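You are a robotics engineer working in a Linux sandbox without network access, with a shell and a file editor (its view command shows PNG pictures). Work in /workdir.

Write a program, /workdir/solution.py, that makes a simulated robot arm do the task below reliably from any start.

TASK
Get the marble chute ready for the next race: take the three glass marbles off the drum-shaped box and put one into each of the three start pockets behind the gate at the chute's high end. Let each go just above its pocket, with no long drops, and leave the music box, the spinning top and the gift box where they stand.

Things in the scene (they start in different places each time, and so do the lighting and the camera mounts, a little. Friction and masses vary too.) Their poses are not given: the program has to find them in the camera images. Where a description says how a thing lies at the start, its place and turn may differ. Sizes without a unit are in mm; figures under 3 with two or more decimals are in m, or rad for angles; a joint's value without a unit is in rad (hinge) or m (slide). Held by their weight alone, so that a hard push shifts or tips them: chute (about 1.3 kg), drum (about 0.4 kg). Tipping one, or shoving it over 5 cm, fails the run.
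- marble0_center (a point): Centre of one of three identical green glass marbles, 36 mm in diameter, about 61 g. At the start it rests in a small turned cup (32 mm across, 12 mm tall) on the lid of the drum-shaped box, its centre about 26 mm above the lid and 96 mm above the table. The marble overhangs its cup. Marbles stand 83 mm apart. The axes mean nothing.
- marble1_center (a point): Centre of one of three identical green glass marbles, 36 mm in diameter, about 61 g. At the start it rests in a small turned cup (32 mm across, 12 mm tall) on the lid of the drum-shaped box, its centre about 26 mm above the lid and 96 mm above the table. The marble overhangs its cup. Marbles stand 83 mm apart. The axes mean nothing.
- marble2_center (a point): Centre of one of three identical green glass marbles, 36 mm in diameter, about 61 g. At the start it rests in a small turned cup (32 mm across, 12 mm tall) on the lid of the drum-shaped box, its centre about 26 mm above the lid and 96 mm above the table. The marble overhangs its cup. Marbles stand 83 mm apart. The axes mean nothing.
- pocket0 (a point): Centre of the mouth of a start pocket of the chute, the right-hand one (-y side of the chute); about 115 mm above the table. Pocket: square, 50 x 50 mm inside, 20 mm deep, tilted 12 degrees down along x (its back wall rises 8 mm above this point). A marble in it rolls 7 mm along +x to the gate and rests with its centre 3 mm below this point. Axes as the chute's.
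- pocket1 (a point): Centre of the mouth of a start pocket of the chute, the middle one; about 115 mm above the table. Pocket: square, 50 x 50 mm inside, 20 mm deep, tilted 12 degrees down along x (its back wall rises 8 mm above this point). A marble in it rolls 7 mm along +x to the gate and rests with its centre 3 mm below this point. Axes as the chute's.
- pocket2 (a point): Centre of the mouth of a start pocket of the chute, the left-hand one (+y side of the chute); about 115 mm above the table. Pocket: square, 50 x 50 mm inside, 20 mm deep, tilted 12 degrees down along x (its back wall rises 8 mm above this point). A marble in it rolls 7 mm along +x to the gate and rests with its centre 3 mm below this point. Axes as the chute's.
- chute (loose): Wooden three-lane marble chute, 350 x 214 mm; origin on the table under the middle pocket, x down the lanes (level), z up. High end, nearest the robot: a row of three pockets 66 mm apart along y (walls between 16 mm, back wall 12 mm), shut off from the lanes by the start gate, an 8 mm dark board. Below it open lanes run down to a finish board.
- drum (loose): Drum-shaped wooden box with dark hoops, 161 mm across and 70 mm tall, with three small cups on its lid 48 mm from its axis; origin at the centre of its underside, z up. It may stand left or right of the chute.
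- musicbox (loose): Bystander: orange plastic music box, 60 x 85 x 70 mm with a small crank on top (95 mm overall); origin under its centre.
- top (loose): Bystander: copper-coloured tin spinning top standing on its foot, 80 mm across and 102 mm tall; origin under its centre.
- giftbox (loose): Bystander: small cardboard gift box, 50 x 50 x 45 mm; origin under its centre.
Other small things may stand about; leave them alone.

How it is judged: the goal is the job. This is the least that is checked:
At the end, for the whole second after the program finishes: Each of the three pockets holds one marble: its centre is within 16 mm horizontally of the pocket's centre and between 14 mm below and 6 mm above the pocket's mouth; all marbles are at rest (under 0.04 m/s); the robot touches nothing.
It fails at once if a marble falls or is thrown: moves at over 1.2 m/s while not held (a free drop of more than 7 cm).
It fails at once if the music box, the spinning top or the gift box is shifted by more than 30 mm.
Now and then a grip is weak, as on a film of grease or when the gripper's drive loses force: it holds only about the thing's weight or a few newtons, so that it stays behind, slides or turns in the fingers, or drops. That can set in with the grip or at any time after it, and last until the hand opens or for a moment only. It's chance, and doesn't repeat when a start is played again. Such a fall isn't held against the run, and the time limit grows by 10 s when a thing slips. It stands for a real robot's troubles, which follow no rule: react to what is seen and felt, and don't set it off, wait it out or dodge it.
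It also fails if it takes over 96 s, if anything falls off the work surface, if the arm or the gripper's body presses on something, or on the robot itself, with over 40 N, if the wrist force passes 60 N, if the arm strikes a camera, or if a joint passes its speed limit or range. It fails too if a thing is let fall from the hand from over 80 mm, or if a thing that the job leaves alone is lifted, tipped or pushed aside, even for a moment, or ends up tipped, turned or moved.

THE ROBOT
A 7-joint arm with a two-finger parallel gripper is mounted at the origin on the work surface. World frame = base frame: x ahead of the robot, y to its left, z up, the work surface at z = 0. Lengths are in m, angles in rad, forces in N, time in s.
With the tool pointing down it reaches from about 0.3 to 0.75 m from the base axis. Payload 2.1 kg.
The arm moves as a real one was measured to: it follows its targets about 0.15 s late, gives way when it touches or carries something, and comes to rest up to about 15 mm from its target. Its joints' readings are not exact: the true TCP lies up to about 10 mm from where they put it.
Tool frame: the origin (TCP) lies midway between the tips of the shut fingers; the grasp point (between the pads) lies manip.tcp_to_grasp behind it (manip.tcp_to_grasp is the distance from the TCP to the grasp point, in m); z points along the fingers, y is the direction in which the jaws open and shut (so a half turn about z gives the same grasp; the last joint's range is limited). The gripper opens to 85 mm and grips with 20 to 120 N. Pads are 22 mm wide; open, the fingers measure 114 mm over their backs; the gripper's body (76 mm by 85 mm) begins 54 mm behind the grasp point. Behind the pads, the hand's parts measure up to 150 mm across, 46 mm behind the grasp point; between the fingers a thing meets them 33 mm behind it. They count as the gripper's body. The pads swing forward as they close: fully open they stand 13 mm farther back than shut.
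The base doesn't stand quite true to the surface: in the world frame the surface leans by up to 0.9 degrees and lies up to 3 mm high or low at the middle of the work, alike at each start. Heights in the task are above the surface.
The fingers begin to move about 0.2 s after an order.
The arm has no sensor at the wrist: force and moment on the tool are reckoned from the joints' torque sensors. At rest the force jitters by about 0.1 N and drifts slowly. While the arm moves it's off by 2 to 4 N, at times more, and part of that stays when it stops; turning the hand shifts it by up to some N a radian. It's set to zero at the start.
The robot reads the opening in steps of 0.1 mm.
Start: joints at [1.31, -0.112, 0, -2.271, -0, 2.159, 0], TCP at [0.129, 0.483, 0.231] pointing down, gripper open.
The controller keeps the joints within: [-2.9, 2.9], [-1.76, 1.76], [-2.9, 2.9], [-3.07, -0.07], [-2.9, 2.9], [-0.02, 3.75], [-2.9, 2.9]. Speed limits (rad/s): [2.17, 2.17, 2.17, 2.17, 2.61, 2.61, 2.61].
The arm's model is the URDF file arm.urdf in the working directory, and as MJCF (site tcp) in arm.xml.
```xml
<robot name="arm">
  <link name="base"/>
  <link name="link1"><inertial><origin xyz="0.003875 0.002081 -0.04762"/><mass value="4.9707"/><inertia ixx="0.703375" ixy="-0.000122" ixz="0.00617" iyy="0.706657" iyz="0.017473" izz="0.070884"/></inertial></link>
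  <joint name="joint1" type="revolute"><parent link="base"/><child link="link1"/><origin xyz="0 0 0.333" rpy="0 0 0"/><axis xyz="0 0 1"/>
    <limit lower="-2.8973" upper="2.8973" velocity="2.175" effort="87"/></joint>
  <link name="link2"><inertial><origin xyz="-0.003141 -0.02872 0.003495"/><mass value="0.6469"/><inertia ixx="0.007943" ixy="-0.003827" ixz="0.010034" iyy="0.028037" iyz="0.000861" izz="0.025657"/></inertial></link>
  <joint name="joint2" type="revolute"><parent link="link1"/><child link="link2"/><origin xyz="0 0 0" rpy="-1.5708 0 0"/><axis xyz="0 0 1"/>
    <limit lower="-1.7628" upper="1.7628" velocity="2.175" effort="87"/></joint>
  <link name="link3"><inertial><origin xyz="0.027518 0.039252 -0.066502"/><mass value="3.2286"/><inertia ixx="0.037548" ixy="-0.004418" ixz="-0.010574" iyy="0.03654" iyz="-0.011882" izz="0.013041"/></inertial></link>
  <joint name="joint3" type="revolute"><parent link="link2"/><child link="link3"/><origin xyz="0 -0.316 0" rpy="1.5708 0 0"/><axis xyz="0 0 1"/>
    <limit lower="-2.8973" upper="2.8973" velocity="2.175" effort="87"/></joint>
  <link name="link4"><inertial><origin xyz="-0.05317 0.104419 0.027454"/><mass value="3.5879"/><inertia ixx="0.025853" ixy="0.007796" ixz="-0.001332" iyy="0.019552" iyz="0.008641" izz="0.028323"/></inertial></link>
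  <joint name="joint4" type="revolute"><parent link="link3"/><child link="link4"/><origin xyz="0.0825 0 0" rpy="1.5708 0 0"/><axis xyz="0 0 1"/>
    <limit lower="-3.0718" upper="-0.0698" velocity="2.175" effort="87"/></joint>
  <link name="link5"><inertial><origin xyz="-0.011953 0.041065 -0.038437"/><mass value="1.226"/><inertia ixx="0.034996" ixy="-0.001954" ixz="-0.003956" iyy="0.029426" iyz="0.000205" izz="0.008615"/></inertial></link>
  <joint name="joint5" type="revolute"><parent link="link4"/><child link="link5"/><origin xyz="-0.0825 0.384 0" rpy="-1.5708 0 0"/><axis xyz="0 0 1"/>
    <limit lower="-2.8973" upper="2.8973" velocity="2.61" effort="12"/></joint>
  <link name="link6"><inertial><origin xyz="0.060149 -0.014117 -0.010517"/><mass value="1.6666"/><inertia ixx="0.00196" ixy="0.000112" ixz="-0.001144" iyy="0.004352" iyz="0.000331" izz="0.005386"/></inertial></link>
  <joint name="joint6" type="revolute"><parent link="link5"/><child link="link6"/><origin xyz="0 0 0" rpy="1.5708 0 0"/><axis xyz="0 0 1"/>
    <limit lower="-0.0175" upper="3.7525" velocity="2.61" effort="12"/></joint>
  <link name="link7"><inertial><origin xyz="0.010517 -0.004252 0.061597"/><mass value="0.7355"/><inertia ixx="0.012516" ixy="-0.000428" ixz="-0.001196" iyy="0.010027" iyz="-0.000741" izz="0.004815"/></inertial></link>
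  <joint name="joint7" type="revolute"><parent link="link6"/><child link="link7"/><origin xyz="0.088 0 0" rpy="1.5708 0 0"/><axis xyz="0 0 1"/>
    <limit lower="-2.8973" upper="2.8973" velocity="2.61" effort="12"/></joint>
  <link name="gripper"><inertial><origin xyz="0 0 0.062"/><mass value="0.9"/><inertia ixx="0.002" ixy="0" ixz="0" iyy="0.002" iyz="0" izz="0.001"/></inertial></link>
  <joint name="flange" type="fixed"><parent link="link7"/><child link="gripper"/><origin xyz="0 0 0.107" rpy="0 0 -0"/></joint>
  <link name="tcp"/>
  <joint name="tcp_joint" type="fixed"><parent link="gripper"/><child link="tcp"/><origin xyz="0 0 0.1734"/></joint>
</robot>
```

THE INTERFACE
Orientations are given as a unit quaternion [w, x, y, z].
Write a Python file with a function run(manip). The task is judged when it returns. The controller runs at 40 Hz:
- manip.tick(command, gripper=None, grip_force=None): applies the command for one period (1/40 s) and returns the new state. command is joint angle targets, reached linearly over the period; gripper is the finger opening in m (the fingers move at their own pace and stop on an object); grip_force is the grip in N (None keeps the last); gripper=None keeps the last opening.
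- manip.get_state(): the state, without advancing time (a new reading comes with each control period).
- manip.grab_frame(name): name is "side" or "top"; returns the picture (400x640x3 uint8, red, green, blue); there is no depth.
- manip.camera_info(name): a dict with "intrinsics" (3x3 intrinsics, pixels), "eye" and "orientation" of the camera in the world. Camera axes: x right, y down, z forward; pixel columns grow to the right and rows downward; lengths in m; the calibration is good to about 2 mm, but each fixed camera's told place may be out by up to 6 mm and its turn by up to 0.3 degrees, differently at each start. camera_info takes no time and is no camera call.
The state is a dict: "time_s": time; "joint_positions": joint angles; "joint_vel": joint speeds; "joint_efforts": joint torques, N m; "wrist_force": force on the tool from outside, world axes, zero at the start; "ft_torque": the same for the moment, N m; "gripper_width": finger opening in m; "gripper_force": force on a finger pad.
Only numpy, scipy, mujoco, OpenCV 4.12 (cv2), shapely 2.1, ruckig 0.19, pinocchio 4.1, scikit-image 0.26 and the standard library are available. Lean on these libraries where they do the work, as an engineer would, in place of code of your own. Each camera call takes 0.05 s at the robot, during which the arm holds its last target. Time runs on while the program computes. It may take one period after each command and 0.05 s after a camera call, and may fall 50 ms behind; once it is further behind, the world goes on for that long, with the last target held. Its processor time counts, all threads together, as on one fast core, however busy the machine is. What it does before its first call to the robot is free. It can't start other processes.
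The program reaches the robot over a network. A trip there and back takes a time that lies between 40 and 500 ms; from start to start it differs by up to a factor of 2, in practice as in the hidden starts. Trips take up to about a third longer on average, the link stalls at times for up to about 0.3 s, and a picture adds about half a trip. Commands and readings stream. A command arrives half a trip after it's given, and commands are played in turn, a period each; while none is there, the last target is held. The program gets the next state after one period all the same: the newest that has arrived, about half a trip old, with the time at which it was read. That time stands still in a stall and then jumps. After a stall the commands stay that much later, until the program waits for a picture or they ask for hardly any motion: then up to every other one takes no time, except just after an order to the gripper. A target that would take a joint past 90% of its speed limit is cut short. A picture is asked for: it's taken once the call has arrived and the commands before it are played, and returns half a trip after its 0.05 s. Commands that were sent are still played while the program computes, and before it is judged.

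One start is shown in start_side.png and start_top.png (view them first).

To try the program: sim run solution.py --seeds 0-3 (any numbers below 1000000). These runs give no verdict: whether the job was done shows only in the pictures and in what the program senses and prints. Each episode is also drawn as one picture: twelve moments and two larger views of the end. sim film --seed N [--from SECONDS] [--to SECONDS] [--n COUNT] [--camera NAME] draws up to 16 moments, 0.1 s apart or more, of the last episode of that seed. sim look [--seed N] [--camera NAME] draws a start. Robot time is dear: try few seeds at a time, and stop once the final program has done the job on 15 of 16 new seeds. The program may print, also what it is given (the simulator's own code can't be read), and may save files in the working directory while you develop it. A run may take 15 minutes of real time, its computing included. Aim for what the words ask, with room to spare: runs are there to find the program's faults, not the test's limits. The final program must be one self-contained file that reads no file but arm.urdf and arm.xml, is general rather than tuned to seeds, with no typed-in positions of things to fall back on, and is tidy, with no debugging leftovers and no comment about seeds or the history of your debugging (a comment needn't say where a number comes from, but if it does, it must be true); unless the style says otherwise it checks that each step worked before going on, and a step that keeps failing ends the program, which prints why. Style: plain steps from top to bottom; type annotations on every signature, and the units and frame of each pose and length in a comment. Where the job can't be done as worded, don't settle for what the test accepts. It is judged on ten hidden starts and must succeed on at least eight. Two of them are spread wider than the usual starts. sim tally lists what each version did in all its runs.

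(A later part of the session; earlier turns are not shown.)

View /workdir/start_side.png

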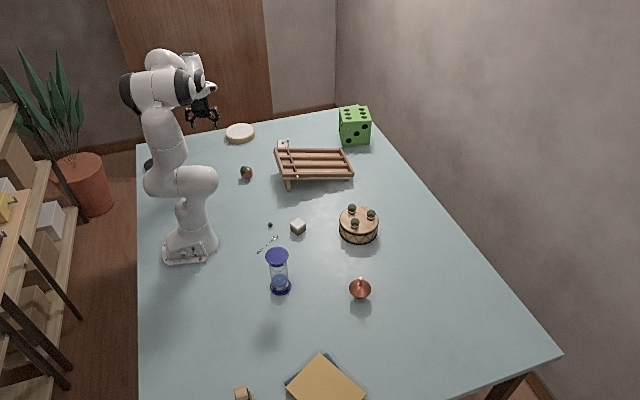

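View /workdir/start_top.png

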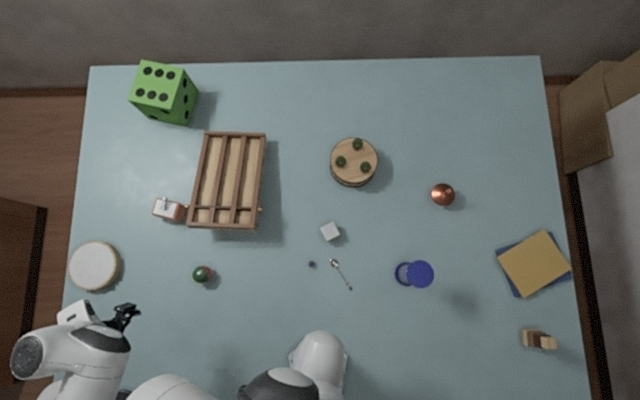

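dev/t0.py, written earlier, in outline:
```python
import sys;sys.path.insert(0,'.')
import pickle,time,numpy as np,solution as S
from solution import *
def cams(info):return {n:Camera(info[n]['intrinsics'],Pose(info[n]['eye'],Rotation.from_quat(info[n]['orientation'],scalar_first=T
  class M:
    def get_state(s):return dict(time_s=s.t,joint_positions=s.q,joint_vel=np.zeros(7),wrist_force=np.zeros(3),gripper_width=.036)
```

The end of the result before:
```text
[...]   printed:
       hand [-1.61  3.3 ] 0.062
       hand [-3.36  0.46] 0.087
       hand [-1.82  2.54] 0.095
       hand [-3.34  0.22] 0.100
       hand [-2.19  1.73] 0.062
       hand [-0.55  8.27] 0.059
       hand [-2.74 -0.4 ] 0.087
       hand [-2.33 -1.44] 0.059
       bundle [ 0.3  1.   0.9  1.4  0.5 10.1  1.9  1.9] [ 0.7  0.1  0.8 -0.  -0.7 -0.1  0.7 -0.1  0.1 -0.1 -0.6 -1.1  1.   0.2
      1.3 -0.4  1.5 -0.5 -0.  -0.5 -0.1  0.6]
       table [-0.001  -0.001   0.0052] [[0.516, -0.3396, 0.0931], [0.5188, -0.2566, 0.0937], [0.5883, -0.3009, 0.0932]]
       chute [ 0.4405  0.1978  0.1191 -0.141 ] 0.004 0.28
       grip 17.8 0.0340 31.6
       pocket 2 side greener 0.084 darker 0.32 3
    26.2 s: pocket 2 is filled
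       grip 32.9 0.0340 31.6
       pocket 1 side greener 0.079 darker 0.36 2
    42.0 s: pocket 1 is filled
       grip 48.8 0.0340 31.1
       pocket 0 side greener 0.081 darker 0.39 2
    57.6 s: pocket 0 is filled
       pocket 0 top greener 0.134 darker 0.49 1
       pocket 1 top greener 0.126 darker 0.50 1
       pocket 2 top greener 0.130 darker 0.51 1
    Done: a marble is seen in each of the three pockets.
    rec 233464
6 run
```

```bash
cd /workdir; cat > dev/t1.py <<'E'
import sys,glob;sys.path.insert(0,'dev')
from t0 import *
np.set_printoptions(precision=2,suppress=True,linewidth=170)
class M:
    def get_state(s):return dict(joint_positions=np.zeros(7))
arm=Arm(M())
def loadrec(fn):
    d=pickle.load(open(fn,'rb'));d['cams']=cams(d['info']);d['bg']={n:im.astype(np.float32) for _,n,im in d['pics'][:2]};return d
if __name__=='__main__':
  rows=[]
  for fn in sorted(glob.glob('data/r_*.pkl')):
    d=loadrec(fn);r=[]
    for i,n,im in d['pics'][2:10]:
        L=d['log'];p=arm.forward(L[i][2]['joint_positions']);u=d['cams'][n].project(p.position);x,y=(u-[22,26 if n=='side' else 22]).astype(int)
        t=cv2.resize(im[y:y+44,x:x+44],None,fx=5,fy=5,interpolation=cv2.INTER_CUBIC);cv2.circle(t,tuple(((u-[x,y]+.5)*5).astype(int)),2,(255,0,0),-1);r.append(t)
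        if len(rows)<2 and n=='side':print([(round(L[j][2]['time_s'],2),(arm.forward(L[j][2]['joint_positions']).position-p.position).round(4)*1e3) for j in(i-4,i-1,i,i+2)])
    rows.append(np.hstack(r))
  cv2.imwrite('pics/z.png',np.vstack(rows)[:,:,::-1])
E
python dev/t1.py
```

View /workdir/pics/z.png

```text
[(3.18, array([-1.9,  0.4, -9.8])), (3.27, array([-0.1,  0.5, -3.4])), (3.92, array([0., 0., 0.])), (3.98, array([-0., -0., -0.]))]
[(5.25, array([-0.4, -2.6, -0.4])), (5.33, array([-0.3, -0. , -0.3])), (5.92, array([0., 0., 0.])), (5.98, array([ 0., -0.,  0.]))]
[(7.26, array([-1. , -3.1, -1.2])), (7.35, array([-0.4,  0. , -0.1])), (7.96, array([0., 0., 0.])), (8.01, array([ 0.,  0., -0.]))]
[(9.63, array([-0.4,  0.8,  0.9])), (9.72, array([-0.1, -0.3,  0.1])), (10.01, array([0., 0., 0.])), (10.06, array([0., 0., 0.]))]
[(11.8, array([-0.9, -1.2, -1.3])), (11.88, array([ 1.7,  3.1, -0.5])), (12.25, array([0., 0., 0.])), (12.94, array([-0.,  0., -0.]))]
[(3.31, array([ -3. ,   0.5, -11.2])), (3.38, array([-1.2,  0.2, -6.7])), (4.19, array([0., 0., 0.])), (4.24, array([-0.,  0.,  0.]))]
[(5.51, array([-0.8, -5.3, -0.7])), (5.58, array([-0.4, -2.1, -0.3])), (6.36, array([0., 0., 0.])), (6.43, array([0., 0., 0.]))]
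[(7.72, array([-0.3, -6.2, -2.2])), (7.79, array([-0.9, -2.3, -1. ])), (8.55, array([0., 0., 0.])), (8.69, array([-0.,  0., -0.]))]
[(10.3, array([-1.6,  3.3,  1.7])), (10.38, array([-1.2,  2. ,  1.3])), (10.89, array([0., 0., 0.])), (10.94, array([0., 0., 0.]))]
[(12.51, array([-2.2, -9.4, -0.6])), (12.6, array([-0.7, -3.7, -0.2])), (13.07, array([0., 0., 0.])), (13.68, array([-0., -0., -0.]))]
```

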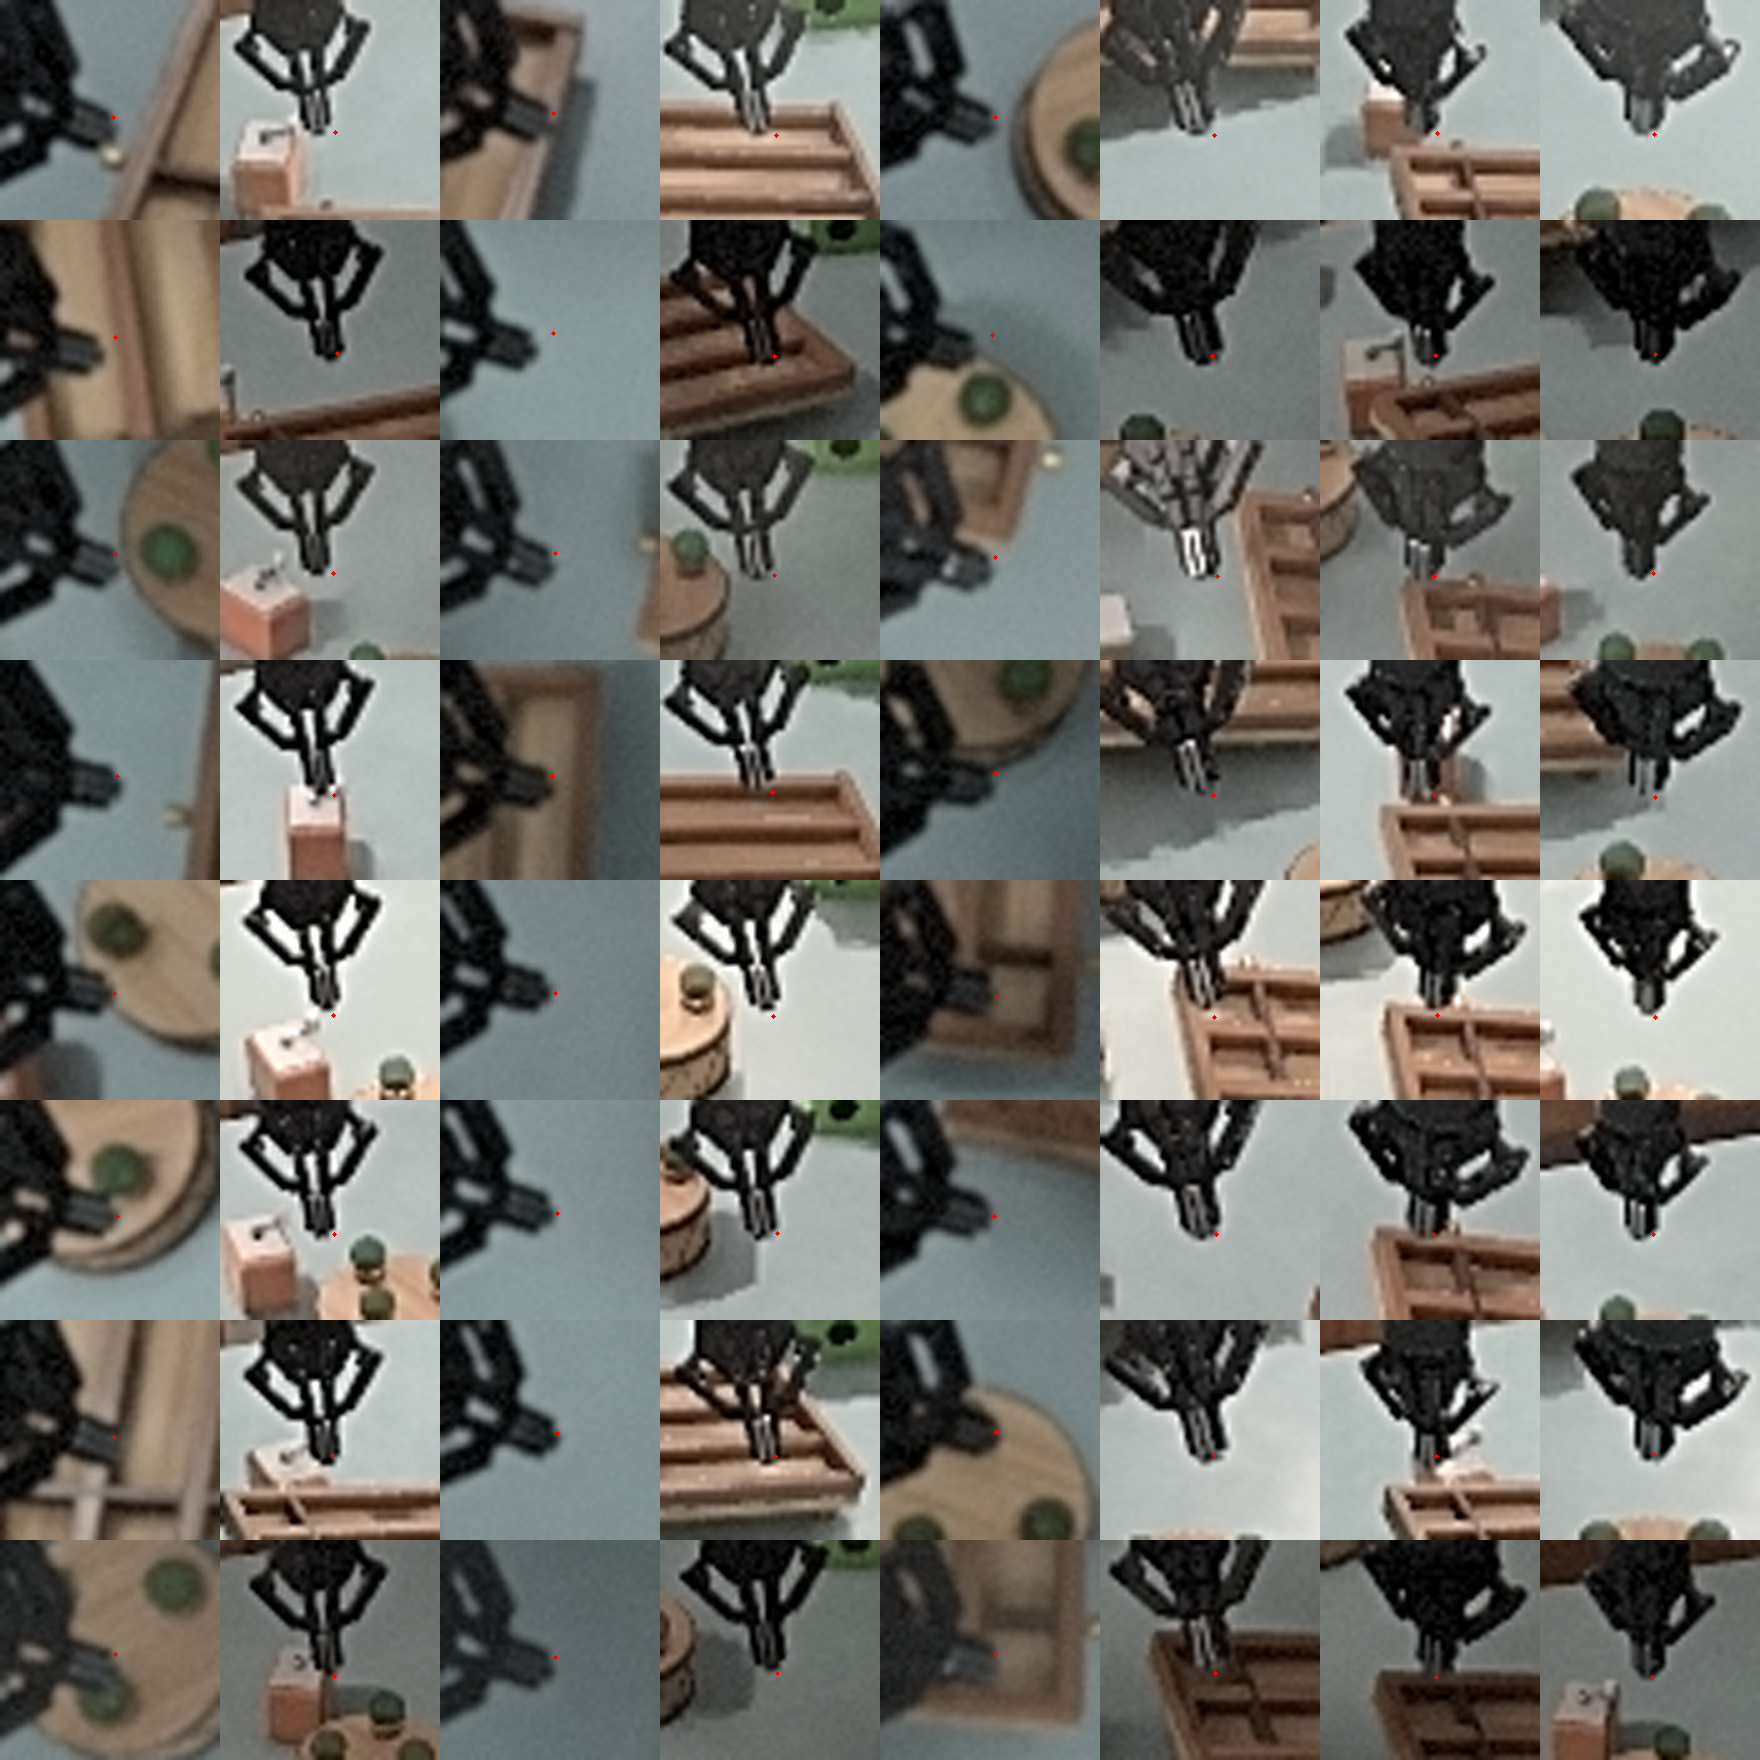

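```bash
cd /workdir; cat > dev/h2.py <<'E'
import sys,glob;sys.path.insert(0,'dev')
from t1 import *
PR=[(2,[(0,0),(7,0),(9,-38),(0,-38)],10),
    (1,[(0,-38),(9,-37),(31,-47),(28,-57),(2,-50)],11),
    (1,[(22,-55),(29,-46),(62,-82),(54,-92)],7),
    (1,[(52,-84),(60,-92),(34,-114),(26,-104)],7),
    (1,[(3,-42),(12,-42),(18,-102),(9,-102)],16),
    (1,[(0,-85),(25,-85),(38,-110),(0,-110)],20),
    (1,[(0,-110),(35,-110),(35,-160),(0,-160)],33)]
def pack(PR):return np.concatenate([np.r_[np.ravel(c),w] for _,c,w in PR]).astype(float)
def unpack(x):
    o=[];i=0
    for l,c,w in PR:n=2*len(c);o.append((l,x[i:i+n].reshape(-1,2),x[i+n]));i+=n+1
    return o
RAD,CZ=.06,-.04
def mk(v,x):
    cam,pic,bg,tool=v['a'];radius=RAD*cam.scale(tool.position);size=2*int(radius)+7;centre=np.round(cam.project(tool.to_world([0,0,CZ])));shapes=[]
    for (l,c,w),sd in itertools.product(unpack(x),(-1,1)):
        P=np.array([(f*w,sd*y,z) for y,z in c for f in(-1,1)])/1e3;shapes.append((l,cam.project(tool.to_world(P))-centre+size//2))
    inside=np.hypot(*(np.mgrid[:size,:size]-size//2))<=radius
    sh=np.repeat(coverage(shapes,np.array([size,size]),3,1.0)[inside],3,axis=0)
    def res(s,show=False):
        seen,beh=(cv2.getRectSubPix(i,(size,size),(centre+s).tolist())[inside].ravel() for i in(pic,bg))
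        B=np.column_stack([sh[:,0]*beh,sh[:,1:]]).astype(float);w=np.linalg.solve(B.T@B+1e-6*np.eye(3),B.T@seen)
        if show:
            o=np.zeros((2,size,size,3));o[0][inside]=seen.reshape(-1,3);o[1][inside]=(B@w).reshape(-1,3);return np.hstack(o),w
        return (B@w-seen)/np.sqrt(np.sum((seen-beh)**2))
    return res
def fitv(v,x):
    f=mk(v,x);c=lambda s:np.sum(f(s)**2)
    s0=v['s'] if 's' in v else min(np.array(list(itertools.product(range(-10,11,2),repeat=2))),key=c)
    v['s'],v['c']=polish(lambda s:10*c(s),s0);v['c']/=10;return f
if __name__=='__main__':
  V=[]
  for fn in sorted(glob.glob('data/r_*.pkl')):
    d=loadrec(fn)
    for k,(i,n,im) in enumerate(d['pics'][2:10]):
        q=d['log'][i][2]['joint_positions'];b=lambda a:cv2.GaussianBlur(a.astype(np.float32),(0,0),.4 if n=='top' else .9)
        V.append(dict(fn=fn,n=n,k=k,q=q,a=(d['cams'][n],b(im),b(d['bg'][n]),arm.forward(q))))
  x0=pack(PR);x=x0.copy();free=[i for i in range(len(x)) if x0[i]!=0 and x0[i]!=-160]
  for it in range(5):
    for v in V:fitv(v,x)
    print(np.median([v['c'] for v in V]))
    if it==4:break
    G=[v for v in V if v['c']<2*np.median([v['c'] for v in V])]
    F=lambda x:np.concatenate([mk(v,x)(v['s']) for v in G]+[(x-x0)*.012])
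    J=np.stack([(F(x+e)-F(x-e))/2 for e in np.eye(len(x))[free]],1);x[free]+=np.linalg.lstsq(J,-F(x),rcond=None)[0]
  for l,c,w in unpack(x):print(l,round(w,1),c.round(0).astype(int).tolist())
  print(np.array([v['c'] for v in V]).reshape(-1,8).round(3)*10);print(np.array([v['s'] for v in V]).reshape(-1,16))
  T=[cv2.resize(mk(v,x)(v['s'],True)[0].clip(0,255).astype(np.uint8),(240,120),interpolation=cv2.INTER_CUBIC) for v in V]
  cv2.imwrite('pics/z.png',np.vstack([np.hstack(T[i:i+8]) for i in range(0,len(T),8)])[:,:,::-1])
  pickle.dump([{k:v[k] for k in v if k!='a'} for v in V],open('data/views2.pkl','wb'))
E
time OMP_NUM_THREADS=1 OPENBLAS_NUM_THREADS=1 python dev/h2.py
```

View /workdir/pics/z.png

```text
0.04368218044394386
0.021300824521461044
0.01693126096660319
0.016577144266945804
0.0157784790803812
2 4.9 [[0, 0], [10, 0], [15, -38], [0, -32]]
1 6.7 [[0, -37], [10, -38], [31, -48], [29, -55], [7, -48]]
1 11.1 [[22, -50], [27, -44], [60, -85], [53, -92]]
1 2.4 [[46, -79], [55, -88], [33, -112], [26, -104]]
1 15.5 [[5, -43], [10, -44], [21, -102], [8, -102]]
1 10.9 [[0, -76], [23, -80], [39, -110], [0, -110]]
1 32.2 [[0, -110], [34, -111], [35, -160], [0, -160]]
[[0.1  0.14 0.18 0.19 0.09 0.48 0.19 0.09]
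 [0.29 0.13 0.13 0.25 0.21 0.23 0.16 0.26]
 [0.2  0.5  0.14 0.45 0.2  2.26 0.24 0.15]
 [0.14 0.11 0.29 0.16 0.17 0.5  0.14 0.11]
 [0.11 0.17 0.11 0.15 0.32 0.15 0.08 0.11]
 [0.18 0.14 0.12 0.17 0.14 0.12 0.09 0.16]
 [0.15 0.15 0.11 0.41 0.1  0.14 0.16 0.12]
 [0.25 0.66 0.13 0.47 0.36 0.62 0.31 0.17]]
[[-1.6   3.37 -3.26  0.22 -2.31  2.58 -3.33 -0.23 -1.75  1.67 -2.8  -0.45 -2.83 -0.22 -2.2  -1.24]
 [-4.57  3.77 -0.84  1.52 -4.75  3.68 -1.14  1.6  -4.85  2.68 -0.76  1.2  -0.55  1.24  0.1   0.54]
 [-1.39  3.22 -2.76  0.3  -1.76  3.34 -2.61  0.45 -2.44  2.51 -0.59  0.48 -1.59 -0.3  -2.5   0.13]
 [-1.38  2.41 -2.34 -0.54 -1.68  2.49 -2.24 -0.61 -2.29  1.65 -1.72 -1.18 -1.72 -0.87 -1.28 -1.42]
 [-2.41  0.32 -1.18 -1.14 -2.69 -0.26 -0.88 -1.32 -2.47 -0.77 -0.42 -1.85  0.23 -2.38 -0.76 -1.48]
 [-2.2   0.24 -2.24  0.47 -2.43  0.2  -2.34  0.64 -2.5  -0.58 -2.15  0.25 -1.27 -0.26 -1.86  0.36]
 [-0.78  1.78 -0.67  1.72 -1.37  1.37 -0.69  1.4  -0.83  0.49 -0.57  0.75 -0.42  1.53  0.26  0.26]
 [-1.62  3.4  -0.68 -0.4  -2.25  2.63 -0.75 -0.76 -1.6   1.49 -0.48 -1.41  0.26 -1.76 -0.5  -0.53]]

real	0m37.579s
user	0m36.634s
sys	0m0.802s
```

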